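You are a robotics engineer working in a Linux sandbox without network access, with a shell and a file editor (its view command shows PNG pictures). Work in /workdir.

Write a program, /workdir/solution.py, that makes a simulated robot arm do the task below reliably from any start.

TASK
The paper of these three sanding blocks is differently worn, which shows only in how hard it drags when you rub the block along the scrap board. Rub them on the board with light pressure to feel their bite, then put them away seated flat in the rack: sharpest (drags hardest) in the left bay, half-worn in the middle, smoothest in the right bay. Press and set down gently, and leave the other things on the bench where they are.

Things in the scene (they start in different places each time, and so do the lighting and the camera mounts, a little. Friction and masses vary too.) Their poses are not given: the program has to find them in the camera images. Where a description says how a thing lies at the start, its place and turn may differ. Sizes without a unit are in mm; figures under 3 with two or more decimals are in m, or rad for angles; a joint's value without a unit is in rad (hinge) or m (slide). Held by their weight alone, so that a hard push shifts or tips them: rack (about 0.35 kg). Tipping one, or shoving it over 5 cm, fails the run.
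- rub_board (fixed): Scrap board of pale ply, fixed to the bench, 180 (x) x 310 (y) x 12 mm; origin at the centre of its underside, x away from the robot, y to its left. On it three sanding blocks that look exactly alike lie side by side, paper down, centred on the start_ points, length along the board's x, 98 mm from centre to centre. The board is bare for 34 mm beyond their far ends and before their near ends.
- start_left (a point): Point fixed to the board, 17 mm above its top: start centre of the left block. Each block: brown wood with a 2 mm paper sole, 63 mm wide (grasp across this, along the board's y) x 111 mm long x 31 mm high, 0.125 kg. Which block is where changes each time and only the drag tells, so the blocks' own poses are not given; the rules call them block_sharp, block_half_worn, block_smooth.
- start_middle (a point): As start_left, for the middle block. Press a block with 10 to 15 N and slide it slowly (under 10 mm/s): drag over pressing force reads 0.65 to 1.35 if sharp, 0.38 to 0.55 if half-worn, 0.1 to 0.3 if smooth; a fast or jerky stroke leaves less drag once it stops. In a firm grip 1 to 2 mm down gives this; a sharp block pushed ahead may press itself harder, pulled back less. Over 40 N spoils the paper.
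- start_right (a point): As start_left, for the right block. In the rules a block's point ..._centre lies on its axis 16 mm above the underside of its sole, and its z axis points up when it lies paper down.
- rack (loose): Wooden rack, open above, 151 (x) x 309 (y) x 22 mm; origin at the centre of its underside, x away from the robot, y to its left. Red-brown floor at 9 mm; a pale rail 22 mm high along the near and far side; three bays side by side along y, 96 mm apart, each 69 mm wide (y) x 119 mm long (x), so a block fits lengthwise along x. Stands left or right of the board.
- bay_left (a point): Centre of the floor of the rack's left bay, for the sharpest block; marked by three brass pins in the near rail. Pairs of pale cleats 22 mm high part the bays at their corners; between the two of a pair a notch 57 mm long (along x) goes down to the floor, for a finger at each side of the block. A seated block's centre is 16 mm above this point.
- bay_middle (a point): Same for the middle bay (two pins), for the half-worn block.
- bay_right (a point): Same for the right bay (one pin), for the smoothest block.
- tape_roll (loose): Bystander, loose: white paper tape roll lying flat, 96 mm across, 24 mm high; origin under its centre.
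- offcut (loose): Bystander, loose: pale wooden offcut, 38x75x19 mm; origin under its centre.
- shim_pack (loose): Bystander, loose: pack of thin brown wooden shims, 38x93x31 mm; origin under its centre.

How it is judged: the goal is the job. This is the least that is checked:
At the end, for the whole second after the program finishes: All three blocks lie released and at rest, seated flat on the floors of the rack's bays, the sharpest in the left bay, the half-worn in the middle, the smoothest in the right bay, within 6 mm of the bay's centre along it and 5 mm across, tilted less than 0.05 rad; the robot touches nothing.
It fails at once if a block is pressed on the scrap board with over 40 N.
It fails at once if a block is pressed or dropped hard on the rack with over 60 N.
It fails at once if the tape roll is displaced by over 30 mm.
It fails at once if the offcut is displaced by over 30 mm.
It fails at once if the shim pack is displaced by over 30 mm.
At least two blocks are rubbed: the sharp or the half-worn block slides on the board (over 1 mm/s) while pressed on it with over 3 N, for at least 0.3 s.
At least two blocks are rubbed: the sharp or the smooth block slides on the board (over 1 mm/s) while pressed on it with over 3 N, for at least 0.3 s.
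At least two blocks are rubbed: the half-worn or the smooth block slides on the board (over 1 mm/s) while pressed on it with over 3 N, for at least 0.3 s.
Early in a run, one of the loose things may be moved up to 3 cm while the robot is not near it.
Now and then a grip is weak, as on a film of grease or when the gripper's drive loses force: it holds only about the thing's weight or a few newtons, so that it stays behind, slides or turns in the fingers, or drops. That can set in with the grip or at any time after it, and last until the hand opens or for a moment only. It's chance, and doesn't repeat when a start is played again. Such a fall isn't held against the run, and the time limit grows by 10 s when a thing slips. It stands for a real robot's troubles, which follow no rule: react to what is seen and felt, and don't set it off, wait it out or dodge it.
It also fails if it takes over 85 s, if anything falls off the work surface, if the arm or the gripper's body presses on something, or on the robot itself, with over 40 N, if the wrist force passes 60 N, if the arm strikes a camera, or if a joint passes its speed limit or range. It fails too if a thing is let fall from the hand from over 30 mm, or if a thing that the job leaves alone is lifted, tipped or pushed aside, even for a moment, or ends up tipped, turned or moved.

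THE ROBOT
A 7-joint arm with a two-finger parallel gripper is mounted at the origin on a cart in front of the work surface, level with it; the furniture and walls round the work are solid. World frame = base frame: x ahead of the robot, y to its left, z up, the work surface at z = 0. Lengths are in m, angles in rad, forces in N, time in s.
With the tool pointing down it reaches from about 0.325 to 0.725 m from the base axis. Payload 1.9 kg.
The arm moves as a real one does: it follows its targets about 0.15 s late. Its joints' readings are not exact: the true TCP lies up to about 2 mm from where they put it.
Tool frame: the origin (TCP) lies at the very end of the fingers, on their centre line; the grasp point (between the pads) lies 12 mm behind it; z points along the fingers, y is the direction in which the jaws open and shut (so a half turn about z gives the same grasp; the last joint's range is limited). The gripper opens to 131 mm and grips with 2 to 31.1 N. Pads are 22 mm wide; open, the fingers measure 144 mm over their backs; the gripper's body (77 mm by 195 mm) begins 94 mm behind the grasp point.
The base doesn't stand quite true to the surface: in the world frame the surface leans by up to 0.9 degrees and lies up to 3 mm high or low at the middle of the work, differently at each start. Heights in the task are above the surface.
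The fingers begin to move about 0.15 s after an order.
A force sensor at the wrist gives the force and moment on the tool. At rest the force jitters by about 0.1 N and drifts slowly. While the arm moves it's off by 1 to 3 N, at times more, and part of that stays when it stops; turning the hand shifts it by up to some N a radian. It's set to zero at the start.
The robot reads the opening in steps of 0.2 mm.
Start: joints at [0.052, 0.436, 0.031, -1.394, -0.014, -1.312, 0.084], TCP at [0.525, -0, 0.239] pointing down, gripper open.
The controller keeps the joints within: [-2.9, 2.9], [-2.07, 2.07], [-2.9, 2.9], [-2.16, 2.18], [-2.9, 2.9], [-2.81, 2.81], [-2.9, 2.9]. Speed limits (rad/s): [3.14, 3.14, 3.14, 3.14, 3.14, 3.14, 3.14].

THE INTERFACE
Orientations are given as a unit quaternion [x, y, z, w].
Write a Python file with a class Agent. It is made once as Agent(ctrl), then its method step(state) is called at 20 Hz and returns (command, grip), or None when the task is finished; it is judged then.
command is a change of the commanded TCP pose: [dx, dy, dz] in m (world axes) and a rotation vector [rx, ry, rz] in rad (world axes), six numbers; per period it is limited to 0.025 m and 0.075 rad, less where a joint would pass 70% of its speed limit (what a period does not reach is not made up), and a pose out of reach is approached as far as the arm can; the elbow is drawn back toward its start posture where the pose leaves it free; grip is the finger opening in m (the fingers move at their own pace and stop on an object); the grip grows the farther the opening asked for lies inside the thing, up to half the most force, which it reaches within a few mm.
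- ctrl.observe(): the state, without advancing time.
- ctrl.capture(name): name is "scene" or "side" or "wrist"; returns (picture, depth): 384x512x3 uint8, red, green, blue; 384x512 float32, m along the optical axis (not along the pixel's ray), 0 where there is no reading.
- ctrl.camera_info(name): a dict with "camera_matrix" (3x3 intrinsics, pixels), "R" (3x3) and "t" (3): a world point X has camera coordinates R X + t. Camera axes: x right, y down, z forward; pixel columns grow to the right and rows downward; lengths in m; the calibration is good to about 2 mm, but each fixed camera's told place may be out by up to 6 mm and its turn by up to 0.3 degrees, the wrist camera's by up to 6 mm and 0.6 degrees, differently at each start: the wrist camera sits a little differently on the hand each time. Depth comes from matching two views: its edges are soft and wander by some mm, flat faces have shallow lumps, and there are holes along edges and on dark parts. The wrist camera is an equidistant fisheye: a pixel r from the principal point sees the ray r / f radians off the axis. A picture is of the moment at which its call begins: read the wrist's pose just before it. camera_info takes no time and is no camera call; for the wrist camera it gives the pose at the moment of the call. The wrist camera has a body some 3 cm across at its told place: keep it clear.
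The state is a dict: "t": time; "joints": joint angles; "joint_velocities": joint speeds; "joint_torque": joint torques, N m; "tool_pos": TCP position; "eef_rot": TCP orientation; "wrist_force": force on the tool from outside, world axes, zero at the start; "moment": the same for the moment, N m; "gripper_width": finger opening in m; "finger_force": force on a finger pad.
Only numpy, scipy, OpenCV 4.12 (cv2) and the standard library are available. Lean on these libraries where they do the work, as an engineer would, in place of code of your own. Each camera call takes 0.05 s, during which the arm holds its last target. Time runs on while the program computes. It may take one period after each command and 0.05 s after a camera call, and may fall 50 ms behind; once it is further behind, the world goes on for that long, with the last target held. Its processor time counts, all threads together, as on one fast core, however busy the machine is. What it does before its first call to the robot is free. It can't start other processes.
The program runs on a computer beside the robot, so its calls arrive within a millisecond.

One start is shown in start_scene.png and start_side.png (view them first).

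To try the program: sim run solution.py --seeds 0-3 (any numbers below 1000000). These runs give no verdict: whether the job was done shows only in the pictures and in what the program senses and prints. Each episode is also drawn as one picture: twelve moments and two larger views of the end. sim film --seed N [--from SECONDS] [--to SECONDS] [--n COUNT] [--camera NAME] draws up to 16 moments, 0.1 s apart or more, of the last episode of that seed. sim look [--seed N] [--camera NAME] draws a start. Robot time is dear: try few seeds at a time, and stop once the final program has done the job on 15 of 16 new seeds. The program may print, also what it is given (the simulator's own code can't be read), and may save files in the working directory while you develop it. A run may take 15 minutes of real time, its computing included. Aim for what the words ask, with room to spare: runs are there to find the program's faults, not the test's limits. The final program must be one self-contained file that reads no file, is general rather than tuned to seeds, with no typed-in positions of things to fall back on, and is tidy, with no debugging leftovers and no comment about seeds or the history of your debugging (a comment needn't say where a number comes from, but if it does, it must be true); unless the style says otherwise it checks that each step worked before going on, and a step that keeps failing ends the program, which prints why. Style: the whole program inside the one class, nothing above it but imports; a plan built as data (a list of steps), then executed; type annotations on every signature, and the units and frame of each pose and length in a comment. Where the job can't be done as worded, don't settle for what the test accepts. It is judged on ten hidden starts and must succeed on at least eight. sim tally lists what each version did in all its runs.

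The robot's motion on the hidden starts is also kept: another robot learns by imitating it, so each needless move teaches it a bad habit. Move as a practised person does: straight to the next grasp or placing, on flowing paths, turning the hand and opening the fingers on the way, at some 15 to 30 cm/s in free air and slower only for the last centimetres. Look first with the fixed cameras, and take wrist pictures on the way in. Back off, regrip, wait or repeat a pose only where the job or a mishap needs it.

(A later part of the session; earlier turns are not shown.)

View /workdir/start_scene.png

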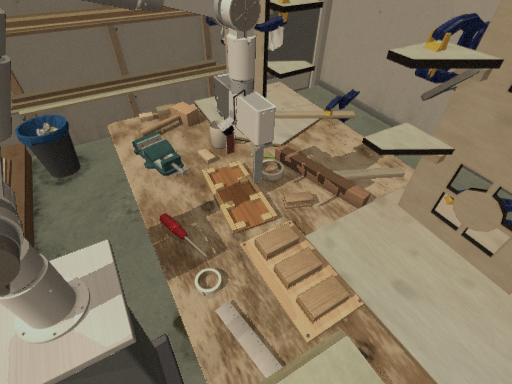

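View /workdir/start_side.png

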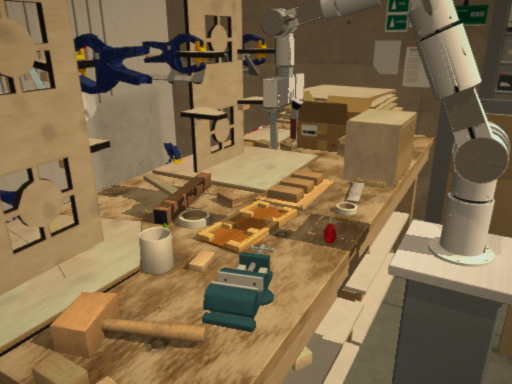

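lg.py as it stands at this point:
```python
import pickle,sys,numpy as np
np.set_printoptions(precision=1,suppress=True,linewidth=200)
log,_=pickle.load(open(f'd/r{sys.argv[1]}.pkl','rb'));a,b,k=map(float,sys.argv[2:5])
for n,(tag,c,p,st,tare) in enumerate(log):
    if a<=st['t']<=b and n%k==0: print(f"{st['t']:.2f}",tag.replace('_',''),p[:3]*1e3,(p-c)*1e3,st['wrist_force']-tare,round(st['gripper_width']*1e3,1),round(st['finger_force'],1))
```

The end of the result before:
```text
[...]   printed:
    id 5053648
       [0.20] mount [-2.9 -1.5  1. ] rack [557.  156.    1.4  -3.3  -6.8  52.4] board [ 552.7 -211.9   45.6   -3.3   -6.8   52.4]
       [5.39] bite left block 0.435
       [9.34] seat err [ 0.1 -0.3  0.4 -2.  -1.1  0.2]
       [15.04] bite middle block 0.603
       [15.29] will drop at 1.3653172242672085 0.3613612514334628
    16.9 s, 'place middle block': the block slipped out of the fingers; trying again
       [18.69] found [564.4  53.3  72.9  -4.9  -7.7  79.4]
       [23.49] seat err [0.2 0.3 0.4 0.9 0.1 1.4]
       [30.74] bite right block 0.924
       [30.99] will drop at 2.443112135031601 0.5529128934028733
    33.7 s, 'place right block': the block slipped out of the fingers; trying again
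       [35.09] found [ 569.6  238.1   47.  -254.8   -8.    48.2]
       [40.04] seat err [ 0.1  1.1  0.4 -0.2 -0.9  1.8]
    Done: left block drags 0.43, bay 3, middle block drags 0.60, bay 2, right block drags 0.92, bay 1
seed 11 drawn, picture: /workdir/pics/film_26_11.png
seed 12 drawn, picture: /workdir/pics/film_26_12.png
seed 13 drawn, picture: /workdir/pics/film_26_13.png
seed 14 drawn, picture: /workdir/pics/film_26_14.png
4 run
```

```bash
cd /workdir; sim film --seed 11 --from 18 --to 33 --n 16 --camera scene; python3 lg.py 0077369 19 35 6
```

```bash
cd /workdir; cp $(ls -t pics/part* | head -1) a.png; python3 lg.py 5053648 1 10 2 | grep -v " rub "
```

View /workdir/a.png

```text
picture: /workdir/pics/part_1_11.png
19.25 fetch/finishglides [525.7 -51.4  99.8] [-0.3 -1.7  0.1  6.5  6.7 36.4] [-0.1  0.  -0.4] 84.7 0.0
19.55 fetch/finishglides [526.6 -47.1  99.3] [ -0.1  -6.5   1.8  26.7  25.  147.5] [-1.  -0.2 -0.2] 130.1 0.0
19.85 fetch/finishglides [527.6 -35.7  97.3] [  0.1  -5.8   2.5  30.8  27.  162.8] [-0.5 -0.1 -1.2] 131.0 0.0
20.15 fetch/finishglides [527.3 -24.6  94. ] [ -0.9  -5.5   1.7  30.8  29.7 163.3] [ 0.2  0.3 -0.3] 131.0 0.0
20.45 fetch/finishglides [528.5 -13.4  91.1] [ -0.5  -5.1   1.5  31.9  29.4 163.8] [-0.1  0.1 -0.3] 131.0 0.0
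20.75 fetch/finishglides [529.3  -2.6  88.2] [ -0.4  -5.    1.2  31.4  29.9 164.9] [-0.7  0.3 -1. ] 131.0 0.0
21.05 fetch/finishglides [530.1   8.4  85.1] [ -0.2  -2.5   0.1  22.5  22.2 116.1] [-1.   0.7 -0.1] 131.0 0.0
21.35 fetch/closeat/finishglides [530.4  13.3  83.8] [-0.1  1.4 -0.8  3.   3.5 10.9] [-0.2  0.4 -0.2] 131.0 0.0
21.65 fetch/closeat/finishglides [530.9  11.   80.6] [ 1.3  7.4 18.9  2.2 -0.4  0.5] [-0.6  1.5 -0.3] 131.0 0.0
21.95 fetch/closeat/finishglides [529.   -2.4  45.1] [ 0.5  6.3 17.6 -0.5  0.5 -0.5] [-0.9  1.1  0.1] 131.0 0.0
22.25 fetch/closeat/wait [528.6  -9.4  26.1] [ 0.1 -0.   0.6 -0.5 -0.2 -0.1] [ 0.1  0.6 -0.3] 131.0 0.0
22.55 fetch/layhome/travel/rise [528.3  -9.2  25.4] [-0.1  0.1 -1.3 -0.3  0.2  0.3] [-0.3  0.1  0.5] 111.0 15.5
22.85 fetch/layhome/travel/rise [526.8  -9.6  36.9] [ -1.7  -0.2 -33.7  -3.7   2.7  -0.2] [ 0.4 -1.  -1.8] 111.0 15.5
23.15 fetch/layhome/finishglides [529.2  -9.1  89.5] [ -0.6  -9.5  -9.8 -25.5 -27.2   0.8] [-0.  -0.2  0.1] 111.0 15.5
23.45 fetch/layhome/finishglides [531.1  18.1  98. ] [  -6.1  -37.    -0.5 -118.   -99.3    9.8] [ 0.3  0.4 -0.8] 111.0 15.5
23.75 fetch/layhome/finishglides [540.3  78.3  98.2] [  -5.5  -41.2    0.6 -127.2 -111.1   10. ] [ 0.7  0.5 -0.9] 111.0 15.5
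24.05 fetch/layhome/finishglides [548.7 140.1  97.1] [ -3.8 -28.4   0.3 -85.9 -74.6   6.5] [ 0.7 -0.4 -2.2] 111.0 15.5
24.35 fetch/layhome/touchdown [553.  170.3  96.7] [-0.3 -3.7  1.7 -8.  -6.9 -0.5] [-0.1  0.1  0.1] 111.0 15.5
24.65 fetch/layhome/touchdown [553.4 173.7  91.6] [ 0.1 -0.3  7.1  0.4 -1.3  0.6] [-0.6 -0.1  0.5] 111.0 15.5
24.95 fetch/layhome/touchdown [553.3 174.   80.5] [ 0.  -0.   6.5  0.1  0.  -0.1] [ 0.1 -0.2  0.1] 111.0 15.5
25.25 fetch/layhome/touchdown [553.3 174.1  70. ] [ 0.   0.1  6.5  0.2  0.3 -0.2] [ 0.5 -0.4  0.4] 111.0 15.5
25.55 fetch/layhome/touchdown [553.3 174.   59.5] [ 0.1 -0.   6.5  0.1  0.  -0.1] [-0.4 -0.   0.8] 111.0 15.5
25.85 fetch/layhome/touchdown [553.3 173.9  49. ] [ 0.  -0.   6.5  0.  -0.1 -0. ] [0.1 0.2 0.6] 111.0 15.5
26.15 fetch/layhome/touchdown [553.2 174.   38.4] [ 0.  -0.   6.4 -0.   0.  -0.1] [0.2 0.4 0.9] 111.0 15.5
26.45 fetch/layhome/touchdown [553.3 173.9  27.9] [ 0.  -0.1  6.4 -0.  -0.  -0.1] [-0.  -0.1  1. ] 111.0 15.5
26.75 fetch/open [553.3 173.9  19.8] [ 0.1 -0.1 -0.1  0.2  1.6 -1.4] [-2.2 -1.3 12. ] 111.0 15.5
27.05 fetch/rise [553.3 173.8  19.5] [  0.1  -0.2 -10.1  -0.1  -0.2  -0.2] [ 0.2 -0.2  1.5] 127.5 0.0
27.35 fetch/finishglides [553.7 173.9  45. ] [  0.5  -0.1 -11.7   1.7  -0.7   0. ] [-0.2 -0.1  1.3] 128.0 0.0
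27.65 pick/wait [552.8 173.5  56.3] [ -0.4  -0.5  -0.5   6.2   5.8 -37.7] [ 0.1 -0.5  1.2] 123.4 0.0
27.95 pick/wait [553.1 173.8  57. ] [  -0.1   -0.     0.1   29.    22.6 -148.3] [-0.3  0.2  1.3] 88.2 0.0
28.25 pick/wait [553.2 173.1  57. ] [   0.1   -0.5   -0.1   31.9   25.  -163.9] [0.1 0.1 1.6] 88.1 0.0
28.55 pick/wait [553.2 172.8  57.1] [   0.1   -0.6   -0.2   32.    25.3 -164.5] [-0.5  0.7  1.4] 88.1 0.0
28.85 pick/wait [553.1 172.7  57.2] [   0.1   -0.6   -0.3   32.1   25.5 -164.7] [ 0.3 -0.7  1.4] 88.1 0.0
29.15 pick/wait [553.8 172.8  57.6] [   0.8   -0.3   -0.1   33.1   24.6 -165.1] [0.3 0.6 1.7] 88.1 0.0
29.45 pick/closeat/finishglides [553.  172.6  57. ] [   0.    -0.3   -0.7   23.4   20.  -120.2] [1.  0.2 1.4] 88.1 0.0
29.80 pick/closeat/finishglides [554.9 173.6  55.1] [-0.5  0.1 16.1  3.1 -0.6 -9.8] [0.8 0.9 2.3] 88.1 0.0
30.10 pick/closeat/finishglides [555.1 173.1  27. ] [-0.4 -0.1  8.6 -0.6  1.5 -0. ] [0.1 0.1 1.4] 88.1 0.0
30.40 pick/closeat/wait [555.1 173.1  18.2] [-0.5 -0.2 -0.  -0.5  0.8  0.3] [ 0.5 -0.1  1.7] 88.1 0.0
30.75 place/carry/travel/rise [555.5 173.4  18.3] [-0.   0.2 -1.3  0.3 -0.1  0.2] [0.1 0.1 0.3] 63.1 15.5
31.05 place/carry/wait [554.2 172.8  29.5] [ -1.3   0.4 -28.   -1.5   4.1  -0.3] [-0.2  0.  -2.1] 63.1 15.5
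31.35 place/carry/wait [555.5 166.3  65.3] [ 4.8 34.1 -1.3  2.9 -4.1 -1.7] [ 0.7  1.2 -0.2] 63.1 15.5
31.65 place/carry/wait [547.3 101.8  67.4] [ 6.1 49.2 -0.4 -1.1  0.4 -8.3] [-0.4  0.5 -1.3] 63.1 15.5
31.95 place/carry/wait [537.8  21.4  68.9] [ 6.2 49.2 -0.1 -1.2  0.  -9.7] [ 0.3  0.5 -1.5] 63.1 15.5
32.25 place/carry/wait [528.3 -59.   70.2] [ 6.2 49.3  0.  -1.1 -0.2 -9.8] [-0.7 -0.7 -1.7] 63.1 15.5
32.60 place/wait [ 516.8 -147.9   71.8] [ 1.7 18.8  0.9 -3.1 -0.8 -9.7] [ 0.3 -1.1 -2.3] 63.1 15.5
32.90 place [ 514.7 -171.5   67.1] [ 0.1  1.3 16.2 -0.7 -1.4 -2.5] [ 0.2  0.1 -1.3] 63.1 15.5
33.25 place/finishglides [ 514.4 -172.3   42.5] [-0.7  0.3  6.4  0.9  2.2  3.5] [ 0.1 -0.4 -0.2] 63.1 15.5
33.55 place/finishglides [ 515.4 -172.6   30.8] [ 0.3  0.   9.  -0.  -0.5 -0.1] [ 0.  -0.1  0.3] 63.1 15.5
33.85 place/finishglides [ 515.  -172.6   18.7] [-0.1  0.   1.4  0.2  0.6 -0.1] [ 0.  -0.2  0.4] 63.1 15.5
34.15 place/touchdown [ 514.9 -172.6   16.7] [-0.2  0.   1.5  0.   0.1 -0. ] [-0.1 -0.3  0.2] 63.1 15.5
34.45 check/check/rise [ 515.1 -172.7   16.3] [ 0.  -0.1 -1.8 -0.2 -0.4 -0.1] [-0.2 -0.1  1.2] 75.3 0.0
34.80 pick/wait [ 515.5 -173.    35.5] [  0.4  -0.5 -19.3  -0.6  -0.9  -0.1] [0.7 0.5 1.6] 80.1 0.0
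```

```text
1.04 pick/wait [533.7 -46.3 167.2] [ -5.8  27.5  40.9   0.7   3.6 -12. ] [-0.1 -0.2  0.2] 88.1 0.0
1.14 pick/wait [536.6 -60.9 144.8] [ -5.8  27.4  40.6   1.    3.9 -12.3] [-1.4 -0.7 -0.6] 88.1 0.0
1.24 pick/wait [539.4 -75.4 122.3] [ -5.5  25.3  36.9   1.6   4.1 -11.9] [-0.8  0.2 -0.8] 88.1 0.0
1.34 pick/closeat/finishglides [541.5 -90.2 100.6] [ -5.   18.8  28.1   0.8   5.1 -11.4] [-0.9  0.5 -0.7] 88.1 0.0
1.49 pick/closeat/finishglides [ 542.7 -105.1   77.9] [ -4.6   7.5  13.6   0.9   8.2 -19. ] [-0.7 -1.1 -1.1] 88.1 0.0
1.59 pick/closeat/finishglides [ 546.6 -109.1   71.3] [ -0.9   3.8  15.1   0.4   0.4 -22.5] [ 0.7 -0.   0.1] 88.1 0.0
1.69 pick/closeat/finishglides [ 547.  -112.4   63.2] [ -0.6   0.4  17.5  -0.3   0.6 -13. ] [ 0.  -0.1 -0.5] 88.1 0.0
1.79 pick/closeat/finishglides [ 548.  -112.4   54.8] [ 0.3  0.4 20.3 -0.1 -1.3 -3.4] [0.8 0.4 0.4] 88.1 0.0
1.89 pick/closeat/finishglides [ 547.9 -112.2   43.9] [ 0.2  0.6 17.4  0.2 -0.5 -0.1] [ 0.3 -0.6  0.1] 88.1 0.0
1.99 pick/closeat/finishglides [ 547.5 -112.1   33.2] [-0.2  0.8  9.9  0.9  1.1  0.8] [ 0.4  0.3 -1.2] 88.1 0.0
2.09 pick/closeat/finishglides [ 547.3 -112.    26.1] [-0.4  0.9  3.1  1.2  1.7  1.1] [ 0.1  0.7 -0.1] 88.1 0.0
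2.19 pick/closeat/wait [ 547.7 -112.2   23.6] [-0.1  0.6  0.6  0.8  0.7  0.8] [-0.3 -0.  -0.3] 88.1 0.0
2.29 pick/closeat/wait [ 548.1 -112.7   23.5] [ 0.3  0.2  0.4  0.  -0.6  0.5] [-0.4  0.1 -0.2] 88.1 0.0
2.39 pick/closeat [ 548.  -113.    23.4] [ 0.3 -0.1  0.4 -0.3 -0.7  0.3] [0.1 0.3 0. ] 83.2 0.0
2.49 pick/closeat [ 547.9 -113.1   23.4] [ 0.2 -0.2  0.3 -0.4 -0.6  0.2] [ 0.3  0.1 -0.1] 64.8 0.0
5.49 rub/unload/wait [ 538.7 -114.9   23.2] [  8.3  -0.8   4.2  -4.7 -18.6   2.8] [ 4.9  0.5 12.6] 63.1 15.6
5.59 rub/unload/wait [ 538.5 -114.9   23.2] [ 1.2 -0.3  1.  -1.1 -4.5  0.6] [ 4.7  0.3 11.8] 63.1 15.6
5.69 place/carry/travel/rise [ 538.4 -114.9   23.1] [-1.2 -0.2 -1.5  0.3  0.5 -0.1] [2.6 0.2 8.7] 63.1 15.5
5.79 place/carry/travel/rise [ 538.5 -114.9   23.2] [-1.1 -0.2 -9.7  0.5  1.5 -0.3] [0.3 0.2 4.8] 63.1 15.5
5.89 place/carry/travel/rise [ 537.  -114.5   24.1] [ -2.5   0.2 -24.1   1.9   5.8  -1.3] [ 0.6  0.1 -2.8] 63.1 15.5
5.99 place/carry/wait [ 537.  -114.7   33.8] [ -2.7  -0.8 -29.8   1.5   6.6  -1.3] [-0.3 -0.3 -1.8] 63.1 15.5
6.09 place/carry/wait [ 539.2 -115.3   50.5] [ -1.1  -7.1 -21.5  -0.4   0.6  -0.5] [ 0.2  0.3 -1. ] 63.1 15.6
6.19 place/carry/wait [ 540.  -114.2   64.7] [ -2.  -19.4  -8.9  -1.7  -1.8   0. ] [ 1.6  0.2 -0.9] 63.1 15.6
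6.29 place/carry/wait [ 541.  -107.1   71.9] [ -3.6 -33.4  -1.7  -1.9  -2.3   1.2] [-0.1 -0.6 -1.2] 63.1 15.5
6.39 place/carry/wait [542.8 -91.6  73.2] [ -5.  -43.9  -0.3  -0.6  -0.8   3.3] [ 0.4 -1.2 -1.6] 63.1 15.5
6.49 place/carry/wait [545.7 -69.4  73.4] [ -5.4 -48.4   0.    0.4  -0.5   5.2] [ 0.5 -0.3 -1. ] 63.1 15.5
6.59 place/carry/wait [548.1 -42.9  73.3] [ -6.3 -48.7  -0.1   1.9   0.7   6.6] [-0.3 -0.6 -1.2] 63.1 15.5
6.69 place/carry/wait [551.7 -16.1  73.8] [ -5.7 -46.1   0.4   1.9  -0.5   7.3] [ 0.8  0.4 -0.5] 63.1 15.5
6.79 place/carry/wait [554.8  10.3  73.6] [ -4.8 -37.3   0.3   2.2  -0.2   7.1] [ 0.5  0.2 -3.5] 63.1 15.5
6.94 place/lineup/wait [558.3  43.3  73.2] [ -2.5 -13.7  -0.    3.8  -0.3   8.6] [-0.1  0.9 -1.8] 63.1 15.6
7.04 place/lineup/wait [559.3  50.8  73.3] [-5.1 -7.8  0.   0.5  0.6  6.1] [ 0.5 -0.1 -1.6] 63.1 15.5
7.14 place/wait [561.3  56.8  73.4] [-10.7   1.    1.   -0.5   0.5   7.7] [ 0.5  0.4 -1. ] 63.1 15.5
7.24 place/wait [566.1  57.8  73.4] [-12.4   4.6   5.9  -1.2   0.2   9. ] [ 0.1  0.2 -1.2] 63.1 15.5
7.34 place/wait [573.6  54.6  71.5] [-6.8  2.1 13.1 -1.7 -1.4  4. ] [-0.1  0.3 -0.2] 63.1 15.5
7.49 place/finishglides [578.8  51.6  60.9] [-1.7 -0.8 11.6 -0.9  2.2 -1.4] [ 0.4 -0.3 -0.4] 63.1 15.6
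7.59 place/finishglides [580.6  52.2  55.7] [ 0.  -0.2 12.   1.1  0.2 -1.2] [-0.3  0.2 -0.4] 63.1 15.5
7.69 place/finishglides [580.7  52.2  48.7] [ 0.1 -0.2  8.   2.   0.5 -1.4] [ 0.3  0.3 -1.1] 63.1 15.6
7.79 place/finishglides [580.1  52.   43.2] [-0.5 -0.4  6.3  1.1  2.  -1. ] [-0.8 -0.2 -0.5] 63.1 15.6
7.89 place/finishglides [580.9  52.8  40.3] [ 0.4  0.4  8.4  1.1 -0.6  0.3] [-0.2  0.2  0.2] 63.1 15.5
7.99 place/finishglides [580.9  52.7  36.3] [ 0.4  0.2  9.3  0.6 -0.8  0.2] [ 0.5  0.5 -0.4] 63.1 15.6
8.09 place/finishglides [580.7  52.5  31.2] [ 0.1  0.1  8.   0.3 -0.1  0.1] [-0.   0.5 -0.3] 63.1 15.5
8.19 place/finishglides [580.5  52.5  26.4] [-0.1  0.1  5.3  0.2  0.4  0.1] [ 0.5  0.5 -0.6] 63.1 15.5
8.29 place/finishglides [580.4  52.4  22.9] [-0.2 -0.   2.5  0.   0.7  0. ] [-0.5 -0.1 -0.2] 63.1 15.5
8.39 place/finishglides [580.5  52.4  21.1] [-0.1  0.   0.7  0.1  0.4  0.1] [-0.9 -0.1 -0.3] 63.1 15.5
8.49 place/touchdown [580.7  52.4  20.7] [ 0.1  0.   1.1 -0.  -0.1  0.1] [-0.5  0.2  0.1] 63.1 15.5
8.59 place/touchdown [580.8  52.4  20.5] [ 0.2 -0.   1.6 -0.1 -0.7 -0. ] [-0.4  0.2 -0.2] 63.1 15.5
8.69 place/touchdown [580.7  52.4  19.7] [ 0.1 -0.1  1.6 -0.1 -0.3 -0. ] [-0.4  0.3  0. ] 63.1 15.5
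8.79 place/open [580.9  52.4  19.6] [ 0.4 -0.   0.  -0.1 -0.9  0.1] [-1.2  0.1  3. ] 63.1 15.6
8.89 place/open [581.   52.4  19.6] [ 0.4 -0.1  0.  -0.2 -1.   0. ] [-2.   0.2  5.3] 63.1 15.6
8.99 check/check/rise [581.2  52.3  19. ] [ 0.6 -0.1 -0.7 -0.5 -1.4  0.1] [0.2 0.2 1. ] 67.7 0.0
9.09 check/check/rise [580.7  52.1  19. ] [ 0.1 -0.3 -5.1 -0.8 -0.3  0.1] [-0.1  0.3  0.9] 78.4 0.0
9.19 check/check/rise [579.3  52.2  19.2] [ -1.3  -0.2 -17.   -0.8   3.3   0.2] [-0.1  0.1  0.2] 79.9 0.0
9.34 pick/wait [580.2  52.2  31. ] [ -0.4  -0.1 -20.3  -1.    0.9   0.4] [0.1 0.6 0.7] 80.1 0.0
9.44 pick/wait [580.1  52.3  40.1] [ -0.2   2.7 -21.2  -0.5   1.3  -0.1] [ 0.2 -0.3 -0.3] 80.1 0.0
9.54 pick/wait [580.8  52.   53. ] [  1.5  11.8 -11.   -0.1  -1.2   0.5] [-0.4  0.6  0.7] 84.2 0.0
9.64 pick/wait [581.3  48.4  62. ] [ 3.8 25.7 -2.1  0.5 -4.1  1.5] [0.  0.5 0.9] 87.5 0.0
9.74 pick/wait [579.9  37.9  64. ] [ 5.  39.3 -0.2  1.  -2.7  1.8] [-0.2  1.3  0.3] 87.9 0.0
9.84 pick/wait [576.9  19.1  63.8] [ 4.9 47.3 -0.6  0.6  0.7  1. ] [0.4 0.4 0.2] 88.1 0.0
9.94 pick/wait [574.6  -5.7  64.2] [ 5.4 49.3 -0.4 -0.2  0.7 -0.8] [-0.2  0.2  0.1] 88.1 0.0
```

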